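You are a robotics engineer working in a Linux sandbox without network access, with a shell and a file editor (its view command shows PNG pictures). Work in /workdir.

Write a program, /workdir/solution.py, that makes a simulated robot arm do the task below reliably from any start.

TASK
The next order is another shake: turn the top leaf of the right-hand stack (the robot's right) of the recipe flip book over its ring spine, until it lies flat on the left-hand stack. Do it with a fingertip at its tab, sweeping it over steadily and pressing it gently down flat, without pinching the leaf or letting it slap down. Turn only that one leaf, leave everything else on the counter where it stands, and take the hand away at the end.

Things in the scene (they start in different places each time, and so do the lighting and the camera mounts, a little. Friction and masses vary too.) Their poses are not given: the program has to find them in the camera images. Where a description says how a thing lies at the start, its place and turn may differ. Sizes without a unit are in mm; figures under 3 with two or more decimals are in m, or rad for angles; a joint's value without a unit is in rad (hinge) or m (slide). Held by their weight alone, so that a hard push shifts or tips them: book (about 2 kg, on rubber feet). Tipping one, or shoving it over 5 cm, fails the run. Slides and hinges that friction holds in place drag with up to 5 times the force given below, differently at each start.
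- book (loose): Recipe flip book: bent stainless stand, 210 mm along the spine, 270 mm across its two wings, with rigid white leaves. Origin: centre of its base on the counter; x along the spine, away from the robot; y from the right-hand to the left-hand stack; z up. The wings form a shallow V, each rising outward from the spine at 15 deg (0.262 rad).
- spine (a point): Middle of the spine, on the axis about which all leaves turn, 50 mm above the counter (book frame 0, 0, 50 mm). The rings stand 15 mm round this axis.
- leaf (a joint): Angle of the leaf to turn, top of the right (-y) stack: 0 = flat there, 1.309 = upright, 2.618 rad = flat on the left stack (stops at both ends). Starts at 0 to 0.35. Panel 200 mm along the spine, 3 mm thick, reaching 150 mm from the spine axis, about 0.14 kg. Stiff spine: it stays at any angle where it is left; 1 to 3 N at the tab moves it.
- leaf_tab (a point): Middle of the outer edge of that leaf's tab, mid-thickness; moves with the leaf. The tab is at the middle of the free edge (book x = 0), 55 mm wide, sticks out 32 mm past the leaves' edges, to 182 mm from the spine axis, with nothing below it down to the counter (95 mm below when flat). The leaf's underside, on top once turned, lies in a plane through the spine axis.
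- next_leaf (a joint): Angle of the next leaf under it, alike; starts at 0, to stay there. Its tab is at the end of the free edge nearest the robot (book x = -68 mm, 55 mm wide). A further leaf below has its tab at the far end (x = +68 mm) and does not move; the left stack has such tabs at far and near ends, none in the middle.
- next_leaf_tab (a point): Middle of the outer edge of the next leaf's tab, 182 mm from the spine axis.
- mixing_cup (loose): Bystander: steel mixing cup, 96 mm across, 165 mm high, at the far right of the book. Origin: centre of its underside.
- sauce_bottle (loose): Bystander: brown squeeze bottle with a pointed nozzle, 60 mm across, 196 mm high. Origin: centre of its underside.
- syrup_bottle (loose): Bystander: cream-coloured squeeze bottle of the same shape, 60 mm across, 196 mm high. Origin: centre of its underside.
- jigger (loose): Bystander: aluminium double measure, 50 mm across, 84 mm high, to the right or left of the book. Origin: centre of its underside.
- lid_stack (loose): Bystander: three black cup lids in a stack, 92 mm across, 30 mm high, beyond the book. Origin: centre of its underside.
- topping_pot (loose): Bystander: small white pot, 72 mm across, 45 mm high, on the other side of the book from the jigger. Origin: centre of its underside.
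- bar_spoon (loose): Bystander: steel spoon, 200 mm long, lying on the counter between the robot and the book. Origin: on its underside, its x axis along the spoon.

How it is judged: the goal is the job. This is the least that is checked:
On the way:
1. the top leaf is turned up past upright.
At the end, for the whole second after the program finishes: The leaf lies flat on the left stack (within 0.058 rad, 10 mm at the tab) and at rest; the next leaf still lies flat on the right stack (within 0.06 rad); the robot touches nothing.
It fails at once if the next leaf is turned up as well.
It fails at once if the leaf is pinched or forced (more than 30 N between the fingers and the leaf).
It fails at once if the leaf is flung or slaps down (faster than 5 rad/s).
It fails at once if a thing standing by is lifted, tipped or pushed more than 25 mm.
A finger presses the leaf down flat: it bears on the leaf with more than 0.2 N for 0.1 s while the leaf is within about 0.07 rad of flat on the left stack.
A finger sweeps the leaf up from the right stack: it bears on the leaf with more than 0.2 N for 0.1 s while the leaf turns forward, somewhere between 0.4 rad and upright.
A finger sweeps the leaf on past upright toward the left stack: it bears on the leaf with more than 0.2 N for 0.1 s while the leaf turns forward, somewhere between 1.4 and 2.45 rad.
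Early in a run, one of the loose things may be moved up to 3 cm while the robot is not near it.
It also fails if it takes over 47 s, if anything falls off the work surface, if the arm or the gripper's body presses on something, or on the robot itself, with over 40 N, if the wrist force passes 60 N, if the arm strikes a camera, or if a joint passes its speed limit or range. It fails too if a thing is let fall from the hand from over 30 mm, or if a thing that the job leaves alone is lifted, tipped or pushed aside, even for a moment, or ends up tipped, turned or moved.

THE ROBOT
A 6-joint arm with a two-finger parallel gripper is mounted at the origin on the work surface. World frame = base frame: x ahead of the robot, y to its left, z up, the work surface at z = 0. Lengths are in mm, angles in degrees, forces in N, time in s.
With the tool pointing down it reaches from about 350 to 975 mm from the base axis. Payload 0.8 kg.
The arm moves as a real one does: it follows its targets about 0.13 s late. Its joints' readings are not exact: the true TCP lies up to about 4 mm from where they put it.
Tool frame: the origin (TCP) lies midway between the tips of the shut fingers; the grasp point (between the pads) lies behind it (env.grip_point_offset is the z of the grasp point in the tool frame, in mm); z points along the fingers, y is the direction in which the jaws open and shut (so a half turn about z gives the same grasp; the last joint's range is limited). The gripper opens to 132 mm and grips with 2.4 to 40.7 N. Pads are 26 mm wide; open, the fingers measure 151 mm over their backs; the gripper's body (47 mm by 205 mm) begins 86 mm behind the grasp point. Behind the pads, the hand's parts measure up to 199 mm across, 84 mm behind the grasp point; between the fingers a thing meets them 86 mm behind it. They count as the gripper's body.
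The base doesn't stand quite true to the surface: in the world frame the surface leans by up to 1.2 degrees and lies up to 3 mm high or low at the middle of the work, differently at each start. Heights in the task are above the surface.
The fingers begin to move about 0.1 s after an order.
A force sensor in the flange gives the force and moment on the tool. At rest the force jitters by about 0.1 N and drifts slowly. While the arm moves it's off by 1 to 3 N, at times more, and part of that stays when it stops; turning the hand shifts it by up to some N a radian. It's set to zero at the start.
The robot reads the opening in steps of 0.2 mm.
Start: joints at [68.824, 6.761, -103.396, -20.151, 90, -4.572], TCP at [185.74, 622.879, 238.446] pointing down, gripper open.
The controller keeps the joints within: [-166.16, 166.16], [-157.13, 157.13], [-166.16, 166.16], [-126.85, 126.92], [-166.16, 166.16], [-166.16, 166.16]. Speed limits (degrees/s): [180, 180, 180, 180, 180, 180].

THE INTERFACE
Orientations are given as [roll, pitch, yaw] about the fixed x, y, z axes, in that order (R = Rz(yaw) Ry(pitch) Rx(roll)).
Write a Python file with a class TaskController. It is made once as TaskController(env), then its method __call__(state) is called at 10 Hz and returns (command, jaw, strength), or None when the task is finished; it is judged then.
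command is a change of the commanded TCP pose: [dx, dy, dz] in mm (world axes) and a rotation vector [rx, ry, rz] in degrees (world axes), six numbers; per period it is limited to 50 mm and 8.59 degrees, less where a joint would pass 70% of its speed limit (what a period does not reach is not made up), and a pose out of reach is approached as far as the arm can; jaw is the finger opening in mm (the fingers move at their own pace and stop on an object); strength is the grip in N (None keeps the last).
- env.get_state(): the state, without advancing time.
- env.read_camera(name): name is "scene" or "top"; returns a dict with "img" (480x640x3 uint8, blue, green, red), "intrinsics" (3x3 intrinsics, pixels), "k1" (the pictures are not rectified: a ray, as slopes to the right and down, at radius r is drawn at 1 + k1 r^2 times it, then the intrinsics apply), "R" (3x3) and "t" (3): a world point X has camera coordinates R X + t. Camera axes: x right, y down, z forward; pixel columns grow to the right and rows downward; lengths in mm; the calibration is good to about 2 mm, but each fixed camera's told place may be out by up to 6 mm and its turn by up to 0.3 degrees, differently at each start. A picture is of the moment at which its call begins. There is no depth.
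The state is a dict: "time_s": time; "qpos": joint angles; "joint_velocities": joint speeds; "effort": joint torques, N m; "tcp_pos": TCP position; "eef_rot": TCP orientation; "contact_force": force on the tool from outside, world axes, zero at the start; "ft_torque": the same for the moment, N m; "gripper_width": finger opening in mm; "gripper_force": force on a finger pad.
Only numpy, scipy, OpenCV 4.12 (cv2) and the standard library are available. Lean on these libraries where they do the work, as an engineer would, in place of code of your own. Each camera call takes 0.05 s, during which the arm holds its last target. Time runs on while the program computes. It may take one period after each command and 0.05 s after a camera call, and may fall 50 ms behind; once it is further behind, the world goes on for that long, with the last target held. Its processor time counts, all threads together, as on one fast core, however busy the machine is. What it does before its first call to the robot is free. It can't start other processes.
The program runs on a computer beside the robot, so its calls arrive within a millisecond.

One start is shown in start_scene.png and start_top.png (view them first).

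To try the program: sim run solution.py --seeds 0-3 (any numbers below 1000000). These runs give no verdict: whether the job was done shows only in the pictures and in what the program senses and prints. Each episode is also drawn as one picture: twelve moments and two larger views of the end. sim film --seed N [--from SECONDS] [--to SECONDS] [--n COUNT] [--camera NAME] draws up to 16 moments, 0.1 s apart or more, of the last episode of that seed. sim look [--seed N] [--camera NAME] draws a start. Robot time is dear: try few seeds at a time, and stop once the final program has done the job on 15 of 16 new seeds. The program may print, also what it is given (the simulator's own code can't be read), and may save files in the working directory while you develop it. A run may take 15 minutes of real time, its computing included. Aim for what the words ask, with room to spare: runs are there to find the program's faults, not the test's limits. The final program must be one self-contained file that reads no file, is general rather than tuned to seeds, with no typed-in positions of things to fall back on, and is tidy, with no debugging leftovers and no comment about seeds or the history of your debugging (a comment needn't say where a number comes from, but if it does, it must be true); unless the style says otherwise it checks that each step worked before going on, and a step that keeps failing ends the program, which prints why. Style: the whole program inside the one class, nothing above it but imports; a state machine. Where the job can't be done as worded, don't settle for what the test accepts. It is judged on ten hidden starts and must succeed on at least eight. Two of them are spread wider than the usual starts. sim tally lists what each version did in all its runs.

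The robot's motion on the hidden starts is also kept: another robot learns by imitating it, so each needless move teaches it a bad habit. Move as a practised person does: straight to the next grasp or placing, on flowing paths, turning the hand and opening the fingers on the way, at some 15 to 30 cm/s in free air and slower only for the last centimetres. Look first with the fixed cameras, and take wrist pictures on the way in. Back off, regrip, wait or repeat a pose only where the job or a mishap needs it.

View /workdir/start_scene.png

View /workdir/start_top.png

```bash
cd /workdir; ls -la; sim --help; sim run --help; sim look --help; sim film --help; nproc; python3 -V
```

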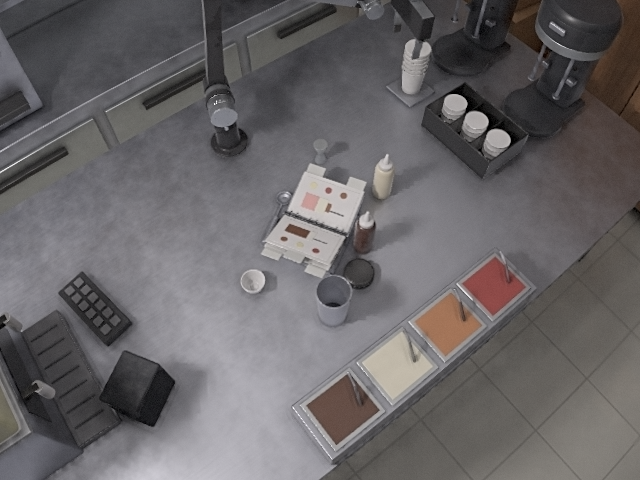

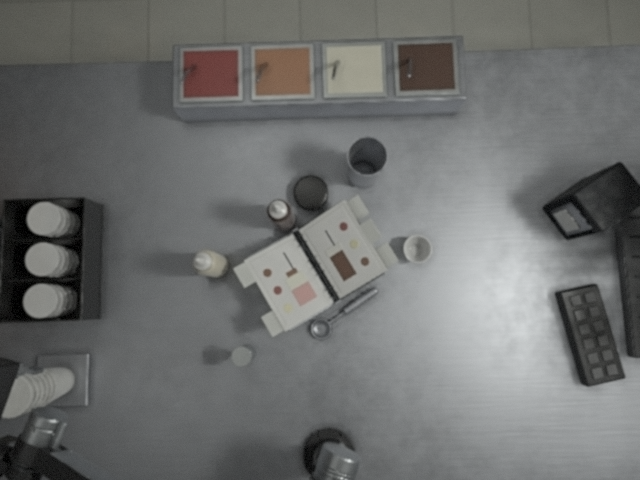

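```text
total 772
drwxr-xr-x  3 agent agent   4096 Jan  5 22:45 .
drwxr-xr-x 23 root  root    4096 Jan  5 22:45 ..
drwxr-xr-x  2 agent agent   4096 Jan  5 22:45 pics
-rw-r--r--  1 agent agent 415986 Jan  1  1970 start_scene.png
-rw-r--r--  1 agent agent 360178 Jan  1  1970 start_top.png
usage: sim [-h] {run,look,film,tally} ...

positional arguments:
  {run,look,film,tally}

options:
  -h, --help            show this help message and exit
usage: sim run [-h] [--seeds SEEDS] [--film] program

positional arguments:
  program

options:
  -h, --help     show this help message and exit
  --seeds SEEDS
  --film
usage: sim look [-h] [--seed SEED] [--camera CAMERA]

options:
  -h, --help       show this help message and exit
  --seed SEED
  --camera CAMERA
usage: sim film [-h] [--seed SEED] [--from START] [--to STOP] [--n N]
                [--camera CAMERA]

options:
  -h, --help       show this help message and exit
  --seed SEED
  --from START
  --to STOP
  --n N
  --camera CAMERA
4
Python 3.13.15
```

```bash
cd /workdir; mkdir -p data; cat > probe.py <<'E'
import numpy as np, pickle, time, os
class TaskController:
    def __init__(s, env): s.env=env
    def __call__(s, st):
        d={n:[s.env.read_camera(n) for _ in range(2)] for n in ("scene","top")}
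        d['st']=st
        name='data/p_%d.pkl'%(abs(d['top'][0]['t'][0]*1e5)%1e6)
        pickle.dump(d,open(name,'wb'))
        print(name, st, s.env.grip_point_offset)
        for n in ("scene","top"):
            c=d[n][0]; print(n,c['intrinsics'],c['k1'],c['R'],-np.array(c['R']).T@c['t'])
        return None
E
time sim run probe.py --seeds 0-3; ls data pics; sim look --seed 4
```

```text
seed 0: ran (1.5 s)
  peaks (forces smoothed over 0.04 s; joint_speed as a share of its limit): {'wrist_N': 0.04, 'joint_speed': 0.0}
  printed:
    data/p_431621.pkl {'time_s': 0.0, 'qpos': array([  68.86586136,    6.77230882, -103.44743976,  -19.29303049,
             90.2835903 ,   -4.59295559]), 'joint_velocities': array([ 0.13047248, -0.14943518,  0.17330509, -0.16595363, -0.35199814,
           -0.09887235]), 'effort': array([-2.43889609e-02, -1.92225802e+01,  1.50480061e+01, -1.78387522e+00,
           -3.10686210e-03,  4.60891631e-03]), 'tcp_pos': array([182.83305169, 619.85549284, 235.38539278]), 'eef_rot': array([-179.64310709,    0.9010332 ,   73.45932978]), 'contact_force': array([0., 0., 0.]), 'ft_torque': array([-3.65708256e-05, -5.14563200e-04,  3.11264631e-04]), 'gripper_force': 0.0, 'gripper_width': 132.3} -11.5
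    scene [[539.92820232   0.         311.12759782]
     [  0.         539.92820232 233.26350041]
     [  0.           0.           1.        ]] -0.16021628759497472 [[ 0.58800572  0.80875649  0.01273653]
     [ 0.69795237 -0.49936172 -0.51332286]
     [-0.40879305  0.31072627 -0.85810106]] [1136.17088567 -503.4512477  1441.03267019]
    top [[479.88930496   0.         323.3792242 ]
     [  0.         479.88930496 244.36059232]
     [  0.           0.           1.        ]] 0.01900901153128968 [[ 0.01102788 -0.99987628 -0.0112167 ]
     [-0.99232649 -0.0095617  -0.12327497]
     [ 0.12315246  0.01249009 -0.99230916]] [ 369.43433839  -34.40993858 1262.71921226]
seed 1: ran (1.5 s)
  peaks (forces smoothed over 0.04 s; joint_speed as a share of its limit): {'wrist_N': 0.67, 'joint_speed': 0.03}
  printed:
    data/p_739991.pkl {'time_s': 0.0, 'qpos': array([  69.13473941,    7.19583263, -103.45422064,  -19.30674612,
             90.18195354,   -4.59513234]), 'joint_velocities': array([ 0.67692923, -0.27748315,  1.80789012, -2.50199643,  0.8273655 ,
            0.10431994]), 'effort': array([-2.20496344e-01, -1.20374598e+01,  1.41954028e+01, -1.76538754e+00,
           -2.02758960e-02,  1.07229243e-02]), 'tcp_pos': array([180.37667234, 620.74684431, 230.5895558 ]), 'eef_rot': array([-179.71099486,    1.32441158,   73.73107906]), 'contact_force': array([0., 0., 0.]), 'ft_torque': array([0.00596408, 0.00397582, 0.00224733]), 'gripper_force': 0.0, 'gripper_width': 132.3} -11.5
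    scene [[539.92820232   0.         311.12759782]
     [  0.         539.92820232 233.26350041]
     [  0.           0.           1.        ]] -0.16021628759497472 [[ 0.61075156  0.79158147 -0.01952709]
     [ 0.68359539 -0.53955854 -0.49150171]
     [-0.39959965  0.28683681 -0.87065766]] [1143.66251072 -465.05209801 1434.47813141]
    top [[479.88930496   0.         323.3792242 ]
     [  0.         479.88930496 244.36059232]
     [  0.           0.           1.        ]] 0.01900901153128968 [[ 0.01468658 -0.9995323   0.02682332]
     [-0.99369614 -0.01757213 -0.11072126]
     [ 0.11114082 -0.02502811 -0.99348946]] [ 388.93629065    1.68376322 1244.09471984]
seed 2: ran (1.5 s)
  peaks (forces smoothed over 0.04 s; joint_speed as a share of its limit): {'wrist_N': 0.59, 'joint_speed': 0.01}
  printed:
    data/p_887554.pkl {'time_s': 0.0, 'qpos': array([  68.77937396,    7.20184707, -103.45151205,  -19.29484645,
             90.19462183,   -4.58942931]), 'joint_velocities': array([-0.08370322, -0.61005912,  1.83192715, -2.21667767,  0.36467343,
           -0.10564094]), 'effort': array([ 2.25402779e-02, -1.23316232e+01,  1.40698050e+01, -1.75241846e+00,
           -1.30210481e-03, -8.29915876e-03]), 'tcp_pos': array([184.16559061, 619.60901906, 230.51750415]), 'eef_rot': array([-179.69728184,    1.33858343,   73.37003219]), 'contact_force': array([0., 0., 0.]), 'ft_torque': array([-9.15553959e-05,  8.66450535e-04,  6.53384675e-04]), 'gripper_force': 0.0, 'gripper_width': 132.3} -11.5
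    scene [[539.92820232   0.         311.12759782]
     [  0.         539.92820232 233.26350041]
     [  0.           0.           1.        ]] -0.16021628759497472 [[ 0.59977633  0.79985699  0.02229673]
     [ 0.69877256 -0.50999462 -0.50161977]
     [-0.38985287  0.31644001 -0.86480082]] [1103.12576362 -481.07020106 1433.61816595]
    top [[479.88930496   0.         323.3792242 ]
     [  0.         479.88930496 244.36059232]
     [  0.           0.           1.        ]] 0.01900901153128968 [[ 0.00247012 -0.99900483 -0.04453368]
     [-0.99220028  0.00310181 -0.12461534]
     [ 0.12462946  0.04449415 -0.99120521]] [ 361.78695245  -45.5798586  1241.83978869]
seed 3: ran (1.5 s)
  peaks (forces smoothed over 0.04 s; joint_speed as a share of its limit): {'wrist_N': 0.13, 'joint_speed': 0.02}
  printed:
    data/p_163670.pkl {'time_s': 0.0, 'qpos': array([  68.50985745,    6.77325757, -103.45196304,  -19.29572449,
             89.7893324 ,   -4.60183134]), 'joint_velocities': array([-0.27595812, -0.02757069,  0.3149748 , -0.06016662, -1.5652883 ,
            0.00426823]), 'effort': array([ 2.53496178e-01, -1.93261186e+01,  1.50351352e+01, -1.75973070e+00,
            1.94143001e-02, -1.62256867e-03]), 'tcp_pos': array([188.53061547, 617.95810895, 235.33401695]), 'eef_rot': array([179.86459208,   0.94340147,  73.11228282]), 'contact_force': array([0., 0., 0.]), 'ft_torque': array([-0.00469519,  0.0007354 ,  0.00357926]), 'gripper_force': 0.0, 'gripper_width': 132.3} -11.5
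    scene [[539.92820232   0.         311.12759782]
     [  0.         539.92820232 233.26350041]
     [  0.           0.           1.        ]] -0.16021628759497472 [[ 0.58564655  0.81044873  0.0138192 ]
     [ 0.71357999 -0.50741061 -0.48305079]
     [-0.38447589  0.29275813 -0.87548328]] [1096.54628601 -469.65801985 1446.08874853]
    top [[479.88930496   0.         323.3792242 ]
     [  0.         479.88930496 244.36059232]
     [  0.           0.           1.        ]] 0.01900901153128968 [[ 0.01504996 -0.99983358 -0.01031085]
     [-0.99459065 -0.0139095  -0.10293675]
     [ 0.1027762   0.01180427 -0.99463446]] [ 369.79384951  -39.18420563 1271.12344004]
4 run
data:
p_163670.pkl
p_431621.pkl
p_739991.pkl
p_887554.pkl

pics:
picture: /workdir/pics/look_1.png

real	0m3.856s
user	0m0.027s
sys	0m0.004s
```

```bash
cd /workdir; i=0; for f in 431621 739991 887554 163670; do mv data/p_$f.pkl data/s$i.pkl; i=$((i+1)); done
for s in $(seq 4 15); do sim run probe.py --seeds $s >/dev/null; mv data/p_*.pkl data/s$s.pkl; done
cat > util.py <<'E'
import numpy as np, pickle, cv2
def load(i): return pickle.load(open(f'data/s{i}.pkl','rb'))
def proj(c,X):
    p=np.asarray(X,float)@np.array(c['R']).T+c['t']; u=p[...,:2]/p[...,2:]
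    u=u*(1+c['k1']*(u**2).sum(-1,keepdims=True)); K=np.array(c['intrinsics'])
    return u*K[0,0]+K[:2,2]
E
python3 -c "
from util import *
for n in ('top','scene'):
  T=[]
  for i in range(16):
    c=load(i)[n][0]; u=proj(c,[480,0,50]).astype(int)
    T.append(cv2.resize(c['img'][u[1]-150:u[1]+150,u[0]-150:u[0]+150],(420,420),interpolation=cv2.INTER_CUBIC))
  cv2.imwrite(f'pics/all_{n}.png',np.vstack([np.hstack(T[k:k+4]) for k in range(0,16,4)]))
"
```

View /workdir/pics/all_top.png

View /workdir/pics/all_scene.png

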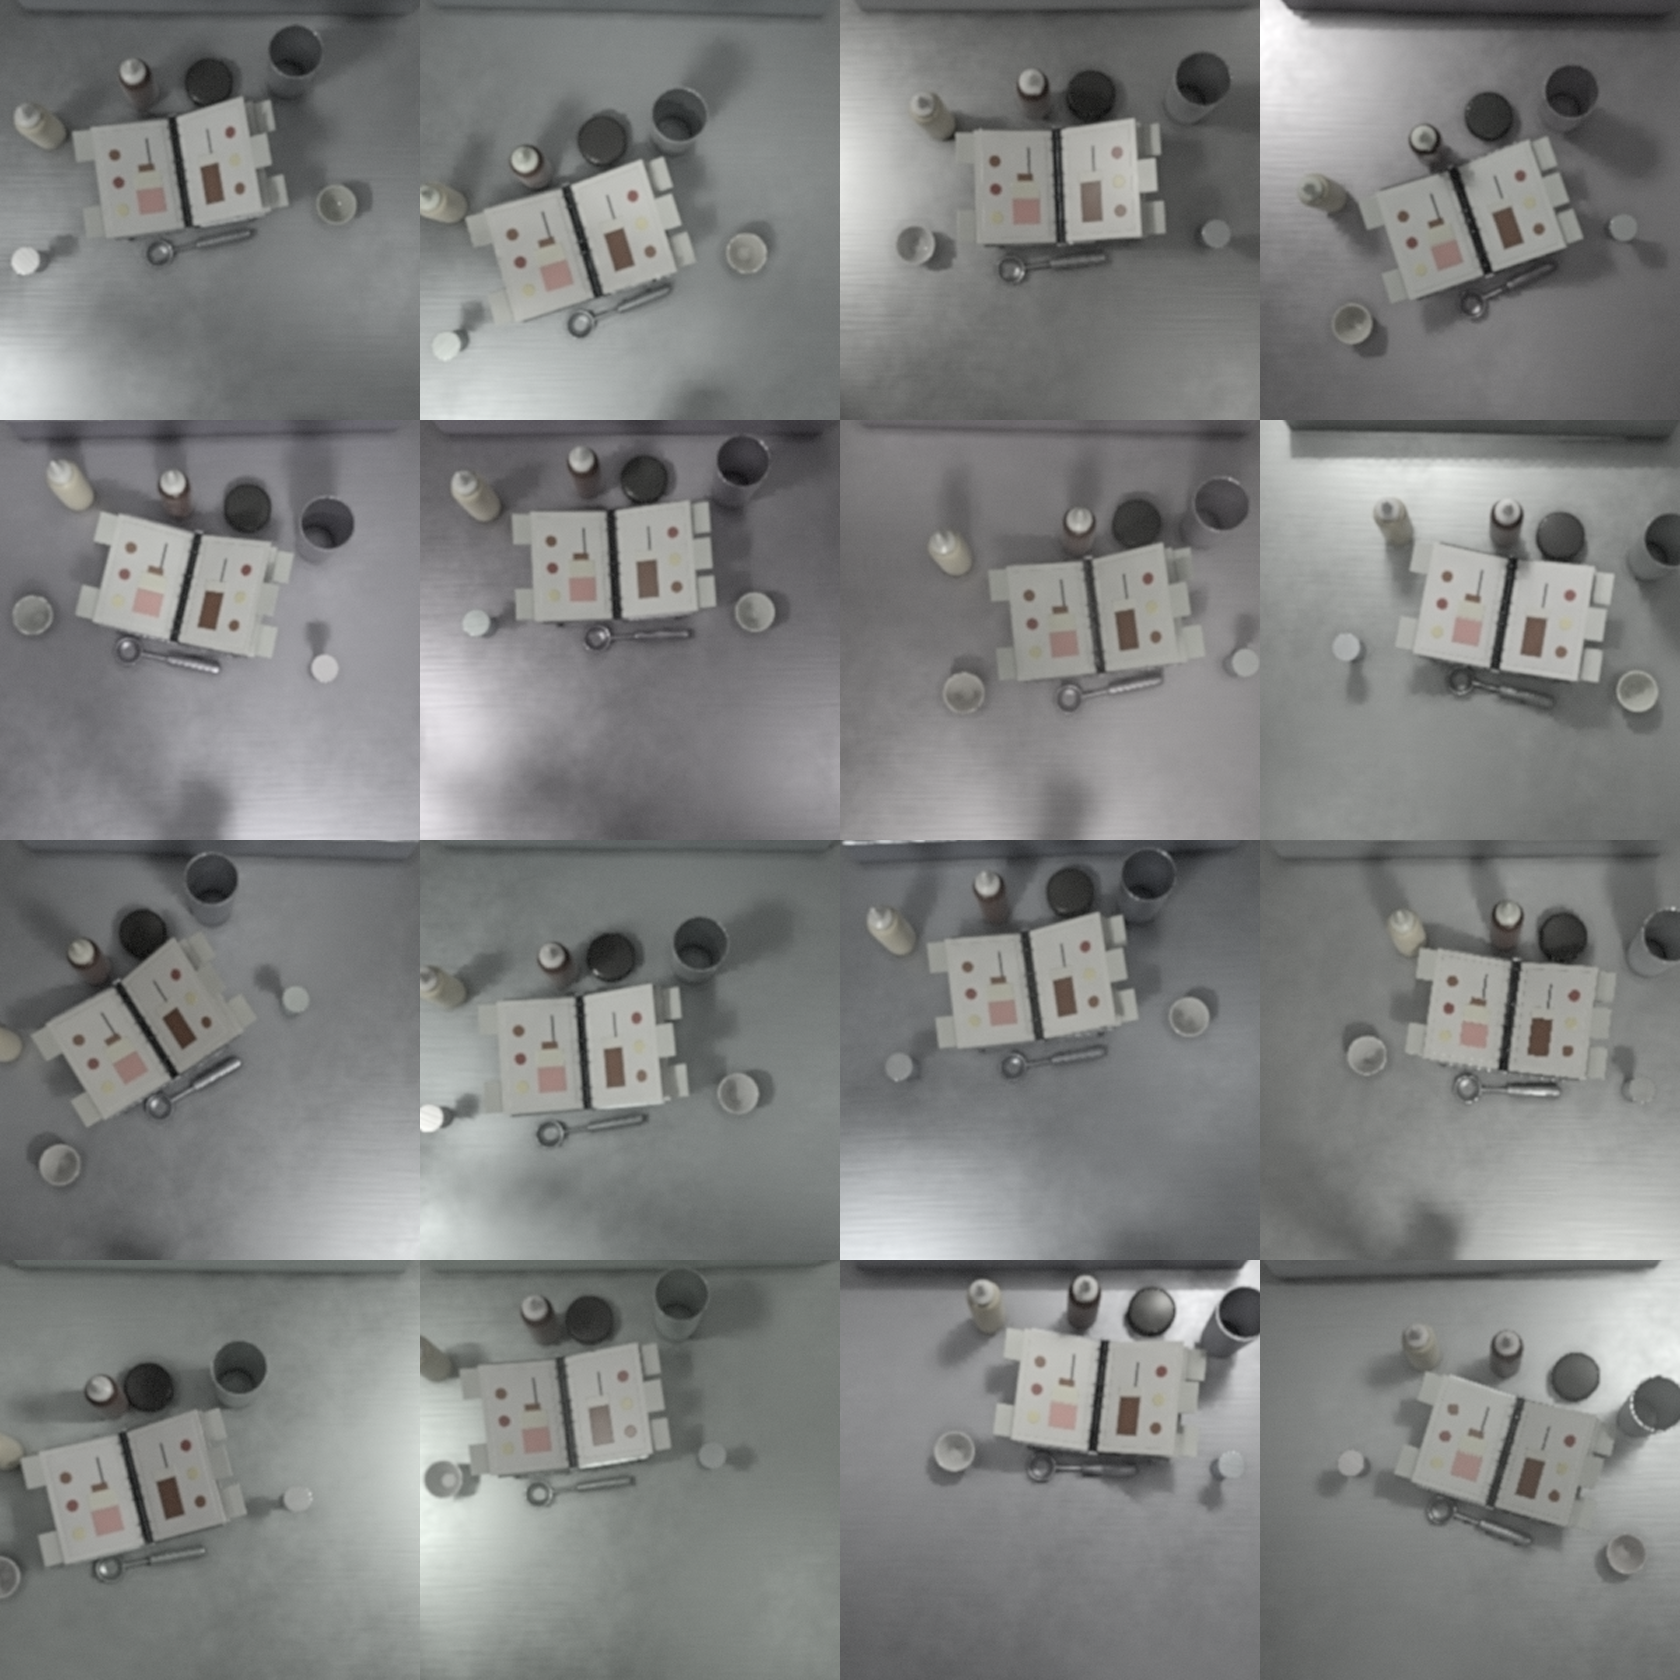

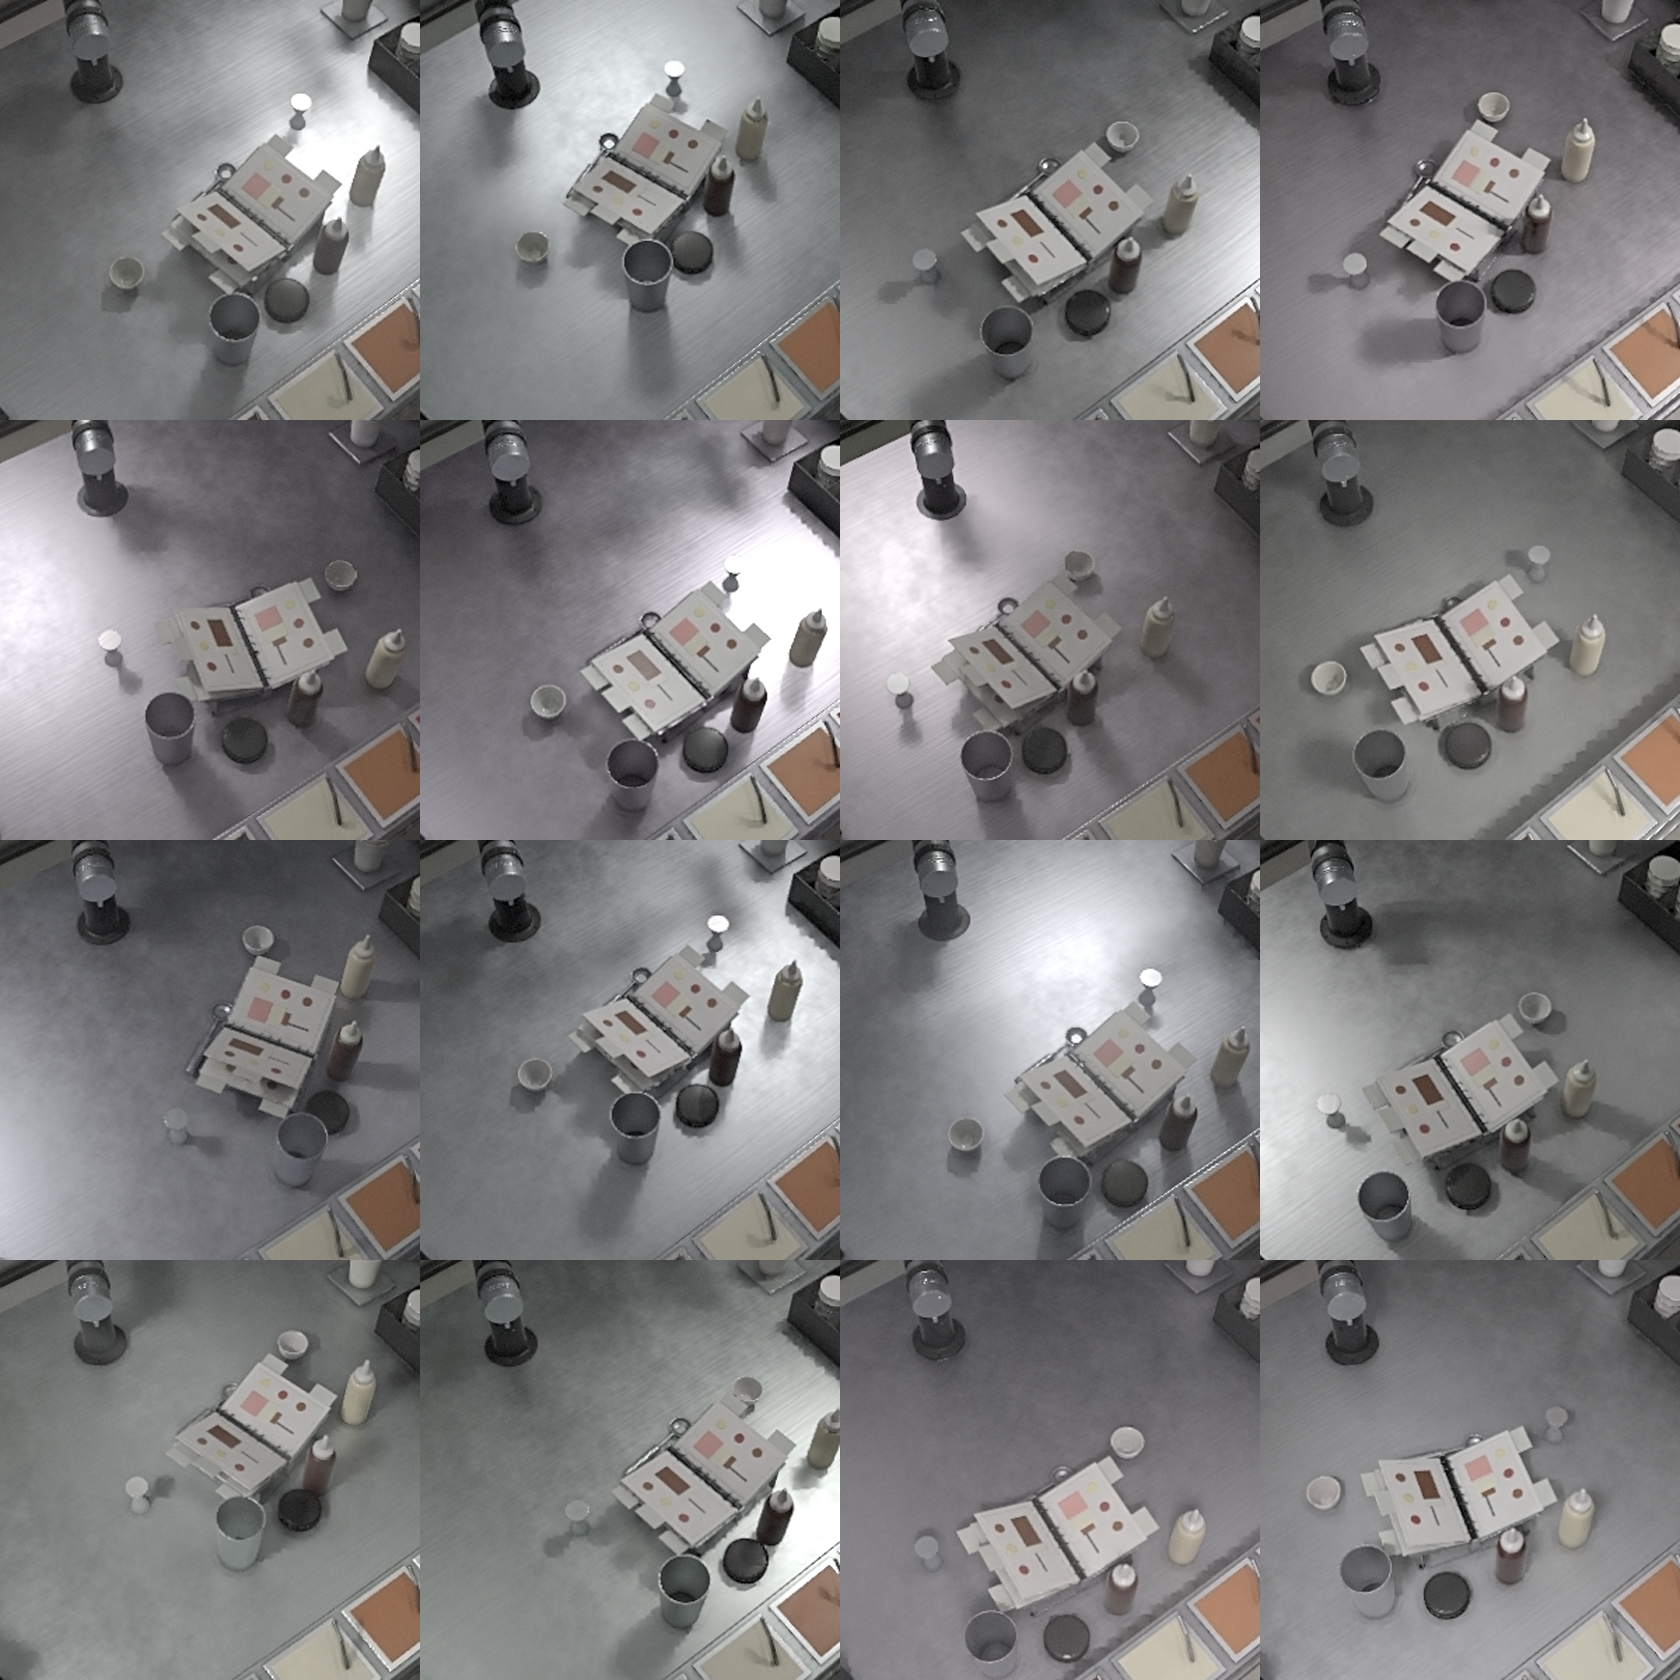

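```bash
cd /workdir; python3 -c "
from util import *
d=load(5)
T=[]
for n in ('top','scene'):
    c=d[n][0]; u=proj(c,[600,20,60]).astype(int); print(u-90)
    im=(d[n][0]['img']/2+d[n][1]['img']/2).astype('uint8')
    T.append(cv2.resize(im[u[1]-90:u[1]+90,u[0]-90:u[0]+90],None,fx=5,fy=5,interpolation=cv2.INTER_CUBIC))
cv2.imwrite('pics/z.png',np.hstack(T))
"
```

View /workdir/pics/z.png

View /workdir/pics/look_1.png

```text
[213 120]
[250 164]
```

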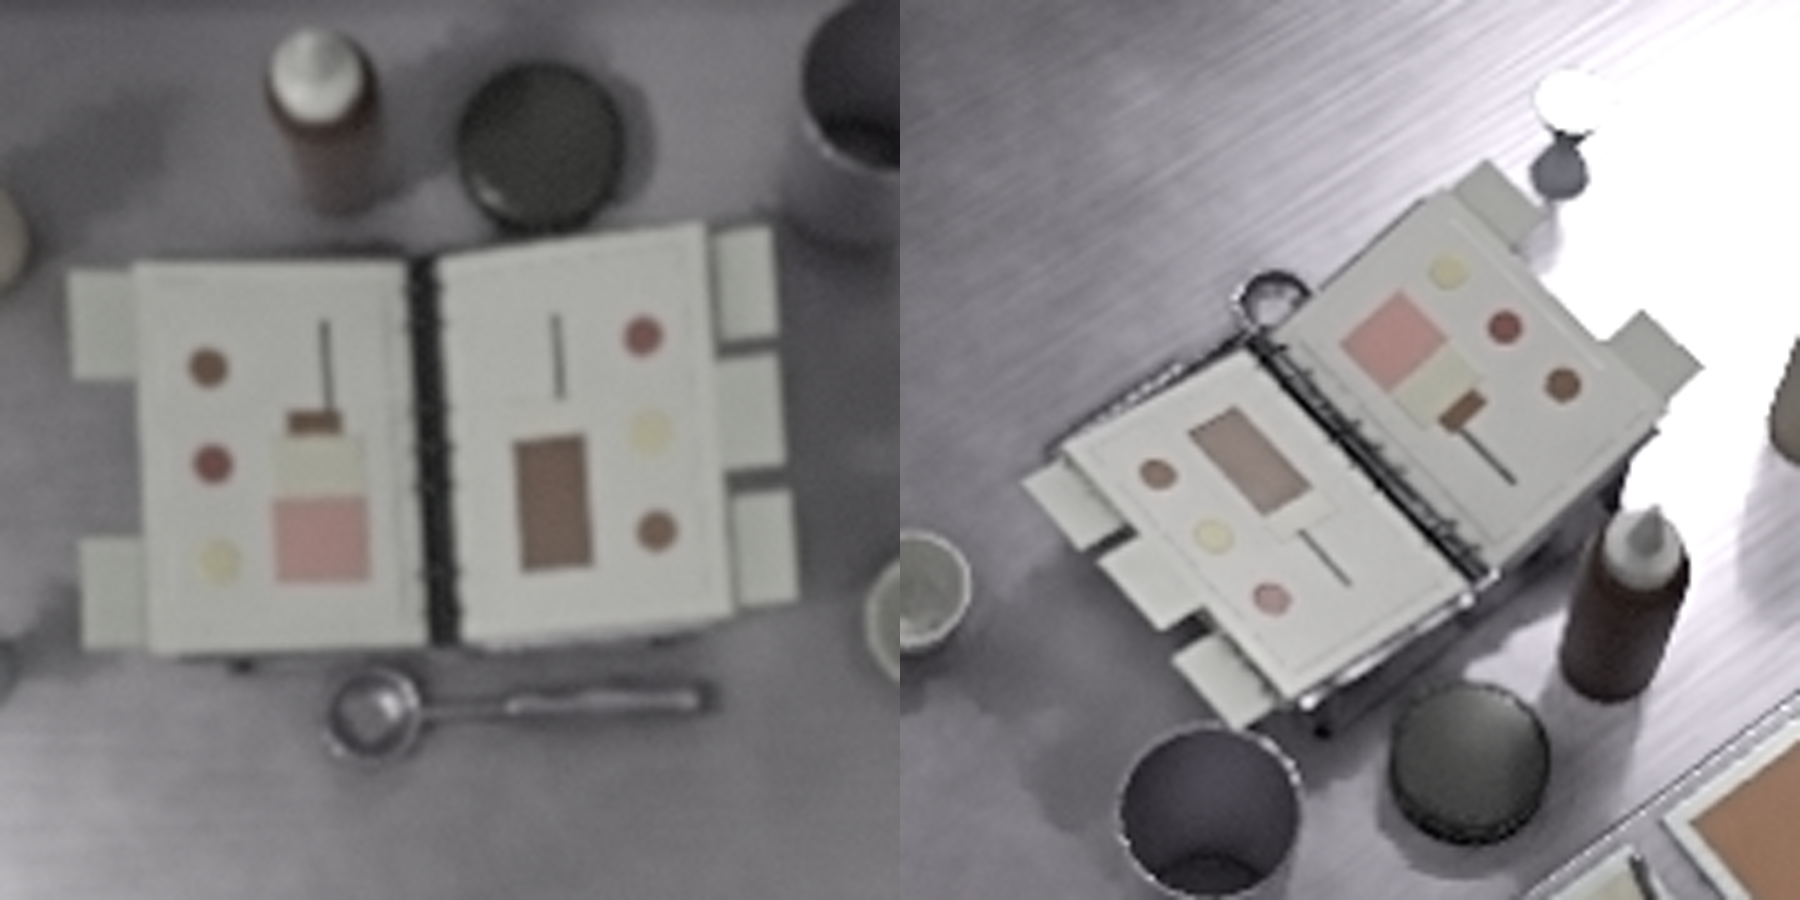

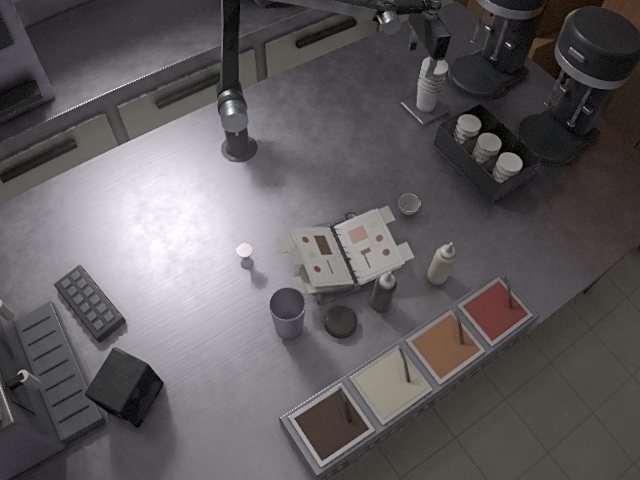

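```bash
cd /workdir; cat > tri.py <<'E'
from util import *
from scipy.optimize import least_squares
np.set_printoptions(precision=1,suppress=True)
d=load(5)
P={'Lbrown':((208,368),(1563,385)),'Lred':((213,464),(1505,327)),'Lyel':((219,561),(1448,271)),'pink':((321,539),(1396,341)),'Lcap':((314,422),(1462,411)),
'Rred':((643,336),(1272,598)),'Ryel':((650,433),(1214,536)),'Rbrown':((657,531),(1157,474)),'rect':((553,503),(1249,460)),'Rline':((558,356),(1325,558)),'Lline':((326,364),(1490,458)),
'Rfar':((703,222),(1287,700)),'Rnear':((733,615),(1061,446)),'Lfar':((134,262),(1668,405)),'Lnear':((150,652),(1436,190)),'tabfar':((779,351),(1161,631)),'tabnear':((787,467),(1098,561)),'Ltab1':((68,270),(1703,367)),'Ltab2':((85,648),(1486,159))}
X={}
for k,(a,b) in P.items():
    a=(np.array(a)+.5)/5-.5+[213,120]; b=(np.array(b)-[900,0]+.5)/5-.5+[250,164]
    r=least_squares(lambda x:np.r_[proj(d['top'][0],x)-a,proj(d['scene'][0],x)-b],[600,0,50.]); X[k]=r.x; print(k,r.x,r.fun)
ex=X['Rfar']-X['Rnear']+X['Lfar']-X['Lnear']; ex[2]=0; ex/=np.linalg.norm(ex); ey=np.cross([0,0,1],ex)
o=(X['Lfar']+X['Lnear'])/2-ey*150*np.cos(.262)-[0,0,150*np.sin(.262)]
print(o)
for k,x in X.items():
    v=x-o; print(k,np.array([v@ex,v@ey,v[2],np.hypot(v@ey,v[2]),np.degrees(np.arctan2(v[2],abs(v@ey)))]))
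E
python3 tri.py
```

```text
Lbrown [640.6 143.6  78.4] [ 0.5  0.3  0.6 -0.1]
Lred [590.9 140.3  79.4] [ 0.5  0.3  0.7 -0.2]
Lyel [541.3 136.6  80. ] [ 0.6  0.3  0.8 -0.2]
pink [554.7  87.7  64. ] [ 0.4  0.2  0.5 -0.1]
Lcap [615.   90.9  64.2] [ 0.6  0.3  0.7 -0.1]
Rred [654.5 -76.9  81.8] [ 0.3  0.2  0.4 -0.1]
Ryel [604.6 -80.2  80.8] [ 0.4  0.2  0.6 -0.1]
Rbrown [554.4 -83.4  81. ] [ 0.6  0.3  0.7 -0.1]
rect [571.4 -31.1  67.8] [ 0.5  0.3  0.7 -0.1]
Rline [647.2 -33.9  69.7] [ 0.4  0.2  0.5 -0.1]
Lline [646.7  86.1  59.3] [ 0.3  0.2  0.4 -0.1]
Rfar [ 711.  -107.9   88.9] [ 0.5  0.3  0.6 -0.1]
Rnear [ 511.1 -120.1   87.5] [ 0.4  0.2  0.6 -0. ]
Lfar [691.6 178.5  93.5] [ 0.7  0.4  0.8 -0.2]
Lnear [494.2 168.2  83.3] [ 1.4  0.7  1.9 -0.4]
tabfar [ 642.2 -143.6   99.6] [ 0.2  0.1  0.2 -0. ]
tabnear [ 584.9 -146.7   93.6] [ 0.  0.  0. -0.]
Ltab1 [686.1 210.   98.5] [ 0.9  0.5  1.1 -0.3]
Ltab2 [496.5 200.7  91.3] [ 0.7  0.4  1.  -0.2]
[601.1  28.7  49.5]
Lbrown [ 45.9 112.5  28.8 116.1  14.4]
Lred [ -3.9 112.   29.8 115.9  14.9]
Lyel [-53.6 111.1  30.5 115.2  15.3]
pink [-43.   61.5  14.4  63.2  13.2]
Lcap [17.4 61.4 14.6 63.1 13.4]
Rred [  47.3 -108.4   32.2  113.1   16.6]
Ryel [  -2.6 -108.9   31.2  113.3   16. ]
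Rbrown [ -52.9 -109.3   31.5  113.7   16.1]
rect [-33.  -58.   18.2  60.8  17.4]
Rline [ 42.5 -65.1  20.1  68.1  17.2]
Lline [48.7 54.7  9.7 55.6 10.1]
Rfar [ 102.1 -142.6   39.4  148.    15.4]
Rnear [ -98.2 -143.5   38.   148.4   14.8]
Lfar [ 98.9 144.5  43.9 151.   16.9]
Lnear [-98.9 145.3  33.8 149.2  13.1]
tabfar [  31.3 -174.3   50.   181.4   16. ]
tabnear [ -26.  -174.2   44.   179.6   14.2]
Ltab1 [ 95.2 176.3  49.  182.9  15.5]
Ltab2 [-94.7 177.6  41.7 182.4  13.2]
```

```bash
cd /workdir; cat > vis.py <<'E'
import cv2
import numpy as np
from scipy.optimize import least_squares
from scipy.spatial.transform import Rotation


class V:
    SPINE_HEIGHT = 50.0
    WING = 0.262
    FLAT_LEFT = 2.618
    # Dark prints on the two open pages: (x, distance from the spine, length, width); a dot has no width.
    PRINTS = {
        "left": ((50, 115, 20, None), (0, 115, 20, None), (-40, 62, 42, 48), (21, 62, 12, 27)),
        "leaf": ((50, 115, 20, None), (-50, 115, 20, None), (-30, 62, 68, 36)),
    }
    FACE_LIFT = {"left": 0.0, "leaf": 3.0}

    @staticmethod
    def project(cam, points):
        p = points @ np.asarray(cam["R"]).T + cam["t"]
        ray = p[..., :2] / p[..., 2:]
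        ray = ray * (1 + cam["k1"] * (ray ** 2).sum(-1, keepdims=True))
        k = np.asarray(cam["intrinsics"])
        return ray * np.diag(k)[:2] + k[:2, 2]

    def unwarp(self, cam, points):
        pixels = self.project(cam, points).astype(np.float32)
        return cv2.remap(cam["img"], pixels, None, cv2.INTER_LINEAR).astype(np.float32)

    @staticmethod
    def book_axes(book):
        return Rotation.from_euler("xyz", book[3:6]).as_matrix()

    def leaf_point(self, book, angle, x, radius, lift=0.0):
        c, s = np.cos(self.WING + angle), np.sin(self.WING + angle)
        local = np.broadcast_arrays(x, lift * s - radius * c, self.SPINE_HEIGHT + radius * s + lift * c)
        return np.stack(local, -1) @ self.book_axes(book).T + book[:3]

    def page_point(self, book, page, x, radius):
        angle = book[6] if page == "leaf" else self.FLAT_LEFT
        return self.leaf_point(book, angle, x, radius, self.FACE_LIFT[page])

    @staticmethod
    def ink(prints, x, radius, blur):
        depth = [length / 2 - np.hypot(x - px, radius - pr) if width is None
                 else np.minimum(length / 2 - abs(x - px), width / 2 - abs(radius - pr))
                 for px, pr, length, width in prints]
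        return np.clip(0.5 + np.max(depth, axis=0) / blur, 0, 1).astype(np.float32)

    def search_book(self, cam, centre, reach, yaws):
        step, half = 5.0, 140.0
        axis = np.arange(-reach - half, reach + half + 1, step)
        gx, gy = np.meshgrid(centre[0] + axis, centre[1] + axis, indexing="ij")
        view = self.unwarp(cam, np.stack([gx, gy, np.full_like(gx, 80.0)], -1))
        red = np.clip((view[..., 2] - view[..., 1]) / (view[..., 2] + 30), 0, 0.15)
        u, v = np.mgrid[-half:half + 1:step, -half:half + 1:step]
        best = (-1.0, None)
        for yaw in yaws:
            x = u * np.cos(yaw) + v * np.sin(yaw)
            r = (v * np.cos(yaw) - u * np.sin(yaw)) / np.cos(self.WING)
            pattern = self.ink(self.PRINTS["left"], x, r, 10) + self.ink(self.PRINTS["leaf"], x, -r, 10)
            _, score, _, (j, i) = cv2.minMaxLoc(cv2.matchTemplate(red, pattern, cv2.TM_CCOEFF_NORMED))
            if score > best[0]:
                best = (score, np.array([gx[i, j] + half, gy[i, j] + half, 0, 0, 0, yaw, 0.17]))
        return best

    def match_prints(self, cam, book, slack):
        found = []
        step = 1.5
        for page, prints in self.PRINTS.items():
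            for px, pr, length, width in prints:
                nx, nr, ns = int((length / 2 + 8) / step), int(((width or length) / 2 + 8) / step), int(slack / step)
                x, r = step * np.mgrid[-nx - ns:nx + ns + 1, -nr - ns:nr + ns + 1]
                view = self.unwarp(cam, self.page_point(book, page, px + x, pr + r))
                pattern = self.ink(prints, px + x, pr + r, 5)[ns:-ns, ns:-ns]
                match = cv2.matchTemplate(-view[..., 1], pattern, cv2.TM_CCOEFF_NORMED)
                _, score, _, (j, i) = cv2.minMaxLoc(match)
                if score > 0.8 and 0 < i < 2 * ns and 0 < j < 2 * ns:
                    di, dj = [(a - c) / (2 * (a - 2 * b + c) - 1e-9) for a, b, c in (match[i - 1:i + 2, j], match[i, j - 1:j + 2])]
                    seen = self.page_point(book, page, px + (i + di - ns) * step, pr + (j + dj - ns) * step)
                    found.append((page == "leaf", px, pr, *self.project(cam, seen), score))
        return np.array(found).reshape(-1, 6)

    def fit_book(self, cams, book):
        shifts = np.zeros((len(cams), 3))
        shifted = lambda cam, s: dict(cam, t=cam["t"] + s)
        for slack in (24, 9):
            marks = [self.match_prints(shifted(c, s), book, slack) for c, s in zip(cams, shifts)]
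            def errors(p):
                out = [p[2:5] / (2.5, 0.01, 0.01), p[7:] / 4.0]
                for cam, s, m in zip(cams, p[7:].reshape(-1, 3), marks):
                    on = m[:, 0] > 0
                    pts = self.leaf_point(p, np.where(on, p[6], self.FLAT_LEFT), m[:, 1], m[:, 2], np.where(on, self.FACE_LIFT["leaf"], self.FACE_LIFT["left"]))
                    out.append((self.project(shifted(cam, s), pts) - m[:, 3:5]).ravel() / 0.3)
                return np.concatenate(out)
            fit = least_squares(errors, np.r_[book, shifts.ravel()], loss="soft_l1", f_scale=2, x_scale="jac", max_nfev=20)
            book, shifts = fit.x[:7], fit.x[7:].reshape(-1, 3)
        return book, shifts, marks, fit
E
cat > tv.py <<'E'
from util import *
from vis import V
import time
np.set_printoptions(precision=2,suppress=True,linewidth=200)
v=V(); acc={}; res=[]
for i in range(16):
    d=load(i); cams=[d['top'][0],d['scene'][0]]
    t=time.process_time(); s,b=v.search_book(cams[0],(560,0),280,np.radians(np.arange(-60,61,5))); t1=time.process_time()
    b2,sh,m,f=v.fit_book(cams,b); t2=time.process_time()
    print(i,round(s,2),b2,(b2-b)[[0,1,5]],sh.ravel(),[len(x) for x in m],[x[:,5].min().round(2) for x in m],(f.fun[9:].std()*.3).round(2),round(t1-t,2),round(t2-t1,2))
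    if len(f.fun)==37: res.append(f.fun*.3)
    x,r=np.mgrid[120:-120:-.5,-20:200:.5]
    for k in (0,1):
      for p in ('left','leaf'):
        acc[k,p]=acc.get((k,p),0)+v.unwarp(dict(cams[k],t=cams[k]['t']+sh[k]),v.page_point(b2,p,x,r))/16
print(np.mean(res,0))
T=[]
for (k,p),a in acc.items():
    a=np.clip(a*1.3,0,255).astype('uint8'); q=lambda x,r:(int((r+20)*2),int((120-x)*2))
    cv2.rectangle(a,q(100,0),q(-100,150),(0,255,0)); cv2.rectangle(a,q(27.5,150),q(-27.5,182),(0,255,0))
    for px,pr,l,w in v.PRINTS[p]:
        cv2.circle(a,q(px,pr),l,(255,0,0)) if w is None else cv2.rectangle(a,q(px-l/2,pr-w/2),q(px+l/2,pr+w/2),(255,0,0))
    T.append(a)
cv2.imwrite('pics/z.png',np.hstack(T))
E
python3 tv.py
```

View /workdir/pics/z.png

```text
0 0.88 [545.43  56.15   2.06  -0.    -0.     0.18   0.27] [ 0.43 -3.85  0.  ] [ 1.43 -1.94 -2.    0.21 -3.56 -1.25] [7, 7] [np.float64(0.95), np.float64(0.93)] 0.11 0.02 0.04
1 0.94 [424.52  80.95  -0.81  -0.     0.     0.32   0.11] [ 4.52 -4.05 -0.03] [-2.41  3.34 -0.54  0.18  5.35 -0.03] [7, 7] [np.float64(0.95), np.float64(0.95)] 0.12 0.01 0.04
2 0.86 [518.68 -13.35   1.05   0.    -0.     0.04   0.2 ] [-6.32 -3.35 -0.04] [ 1.44 -3.47 -0.79 -0.64 -4.09  0.35] [7, 7] [np.float64(0.96), np.float64(0.94)] 0.08 0.01 0.04
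3 0.95 [459.02  -0.76  -0.12  -0.    -0.01   0.34   0.05] [ 4.02 -0.76 -0.  ] [ 0.35  1.05 -2.07  1.02  1.78  1.58] [7, 7] [np.float64(0.95), np.float64(0.95)] 0.11 0.01 0.04
4 0.87 [555.59  44.75   0.83  -0.01   0.01  -0.25   0.22] [-4.41 -5.25  0.02] [-0.46 -1.84  1.35 -1.43 -3.11 -2.05] [7, 7] [np.float64(0.95), np.float64(0.93)] 0.13 0.01 0.04
5 0.9 [597.79  29.47  -0.67   0.    -0.     0.06   0.01] [ 2.79 -0.53 -0.03] [-1.58 -0.76  0.79 -1.81  0.69  0.75] [7, 7] [np.float64(0.95), np.float64(0.94)] 0.09 0.01 0.04
6 0.86 [503.4  -77.91   0.76  -0.01   0.     0.13   0.33] [-1.6  -7.91 -0.04] [ 0.03 -0.65 -1.53 -0.24 -0.5  -0.11] [7, 7] [np.float64(0.94), np.float64(0.92)] 0.11 0.01 0.03
7 0.92 [506.49 -56.4    1.18  -0.    -0.    -0.14   0.1 ] [ 1.49 -1.4   0.03] [ 2.   -0.74 -0.36  1.06 -2.99 -1.3 ] [7, 7] [np.float64(0.95), np.float64(0.95)] 0.08 0.01 0.04
8 0.84 [516.98 115.16  -0.4   -0.01   0.     0.59   0.3 ] [ 6.98 -4.84 -0.02] [-0.77  4.43 -3.44  1.78  6.94  1.26] [7, 7] [np.float64(0.94), np.float64(0.92)] 0.09 0.01 0.04
9 0.85 [470.12  82.96   0.77  -0.     0.     0.11   0.26] [-4.88 -7.04  0.02] [-0.17 -3.16  0.18 -2.02 -3.   -0.41] [7, 7] [np.float64(0.95), np.float64(0.95)] 0.09 0.01 0.04
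10 0.88 [601.74  31.64   0.07  -0.01   0.     0.11   0.17] [ 1.74 -3.36 -0.06] [ 2.19  3.3  -0.37  3.81  1.14 -0.92] [7, 7] [np.float64(0.94), np.float64(0.92)] 0.11 0.01 0.03
11 0.92 [541.   -74.06  -0.65  -0.01  -0.    -0.13   0.06] [ 1.   -4.06 -0.05] [-3.9   1.25  0.7  -2.11  3.39 -0.71] [7, 7] [np.float64(0.95), np.float64(0.91)] 0.11 0.01 0.04
12 0.94 [446.31 129.3   -0.66  -0.01  -0.     0.27   0.14] [ 1.31 -5.7   0.  ] [-3.64  2.47 -2.62 -1.19  7.44  1.33] [7, 7] [np.float64(0.95), np.float64(0.94)] 0.11 0.01 0.03
13 0.84 [583.84 110.88   0.76  -0.01   0.     0.12   0.03] [-1.16 -4.12  0.03] [-3.93 -2.76 -2.78 -4.94  0.67  0.8 ] [7, 7] [np.float64(0.92), np.float64(0.94)] 0.12 0.01 0.04
14 0.93 [610.3  -82.74   1.52  -0.01  -0.    -0.11   0.22] [ 0.3  -2.74 -0.02] [ 0.94 -0.69 -1.64  0.47 -1.86 -1.36] [7, 7] [np.float64(0.95), np.float64(0.92)] 0.12 0.01 0.03
15 0.91 [509.3  -61.24   0.3   -0.     0.    -0.31   0.19] [-0.7  -1.24 -0.05] [ 0.9   0.78 -1.07  1.29  0.24  0.07] [7, 7] [np.float64(0.94), np.float64(0.94)] 0.1 0.01 0.04
[ 0.04 -0.15  0.   -0.04  0.   -0.08 -0.02  0.04 -0.01  0.   -0.09  0.03 -0.03  0.05  0.03  0.09 -0.09 -0.08  0.   -0.05  0.1  -0.03  0.08 -0.01 -0.01 -0.03 -0.01 -0.07 -0.17 -0.04 -0.05  0.05  0.04
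  0.06  0.04  0.04  0.15]
```

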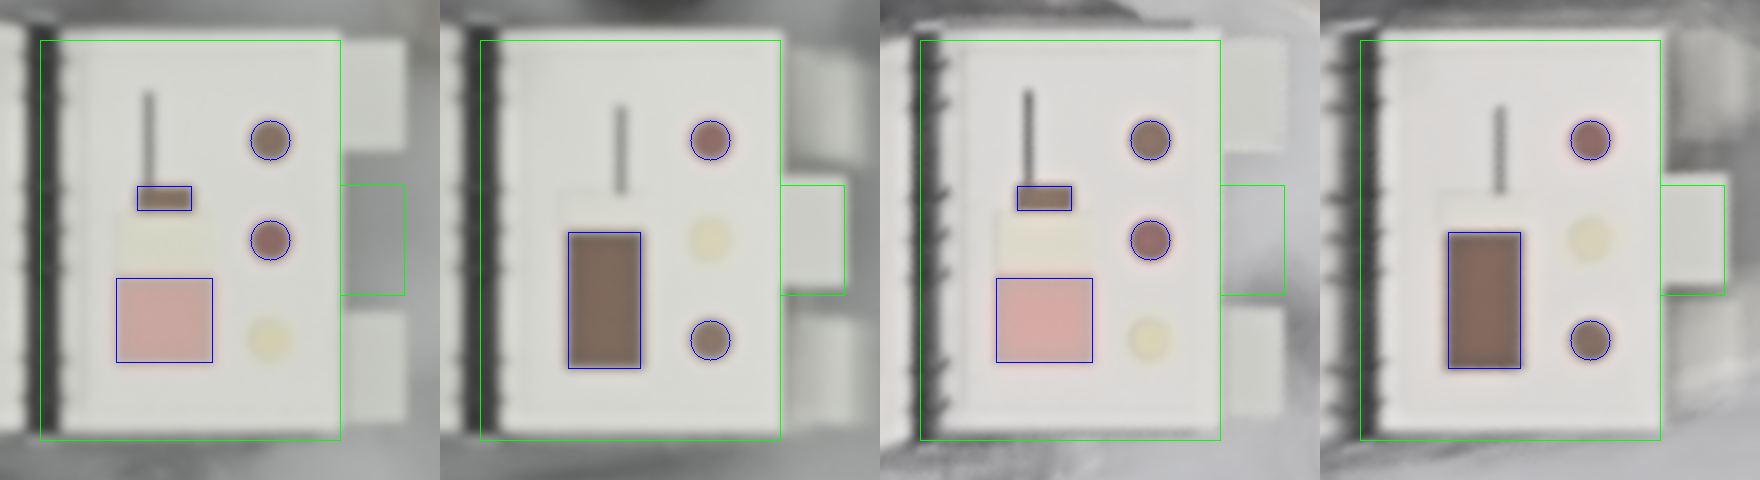

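```bash
cd /workdir; python3 - <<'E'
s=open('vis.py').read()
s=s.replace('((50, 115, 20, None), (0, 115, 20, None), (-40, 62, 42, 48), (21, 62, 12, 27))','((46, 114, 20, None), (-4, 114, 20, None), (-44, 61, 42, 48), (17, 61, 12, 27))').replace('((50, 115, 20, None), (-50, 115, 20, None), (-30, 62, 68, 36))','((46, 114, 20, None), (-54, 114, 20, None), (-34, 61, 68, 36))').replace('"left": 0.0','"left": 3.0')
open('vis.py','w').write(s)
from util import *
from vis import V
v=V(); T=[]; B=[]
for i in range(16):
    d=load(i); cams=[d['top'][0],d['scene'][0]]
    s,b=v.search_book(cams[0],(560,0),280,np.radians(np.arange(-60,61,5)))
    b,sh,m,f=v.fit_book(cams,b); B.append(np.r_[b,sh.ravel()])
    x,y=np.mgrid[320:-240:-2,440:-440:-2]
    z=np.where(x>110,165,84)
    a=v.unwarp(dict(cams[0],t=cams[0]['t']+sh[0]),np.stack([x,y,z],-1)@v.book_axes(b).T+b[:3]); a=np.clip(a*1.3,0,255).astype('uint8')
    a[(x%100==0)|(y%100==0)]=(0,160,0); a[(x==0)|(y==0)]=(0,0,255); T.append(a)
cv2.imwrite('pics/z.png',np.vstack([np.hstack(T[k:k+4]) for k in range(0,16,4)]))
np.set_printoptions(precision=3,suppress=True);print(np.mean(B,0),np.std(B,0),np.array(B)[:,6])
E
```

View /workdir/pics/z.png

```text
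[528.185  20.495   1.163  -0.004  -0.001   0.084   0.14   -0.31   -0.391
  -2.159  -0.309  -0.318  -0.68 ] [55.057 72.219  0.824  0.003  0.004  0.228  0.102  2.002  2.389  1.388
  1.944  3.53   1.01 ] [ 0.251  0.082  0.178  0.013  0.191 -0.022  0.313  0.067  0.284  0.24
  0.143  0.027  0.114  0.     0.199  0.167]
```

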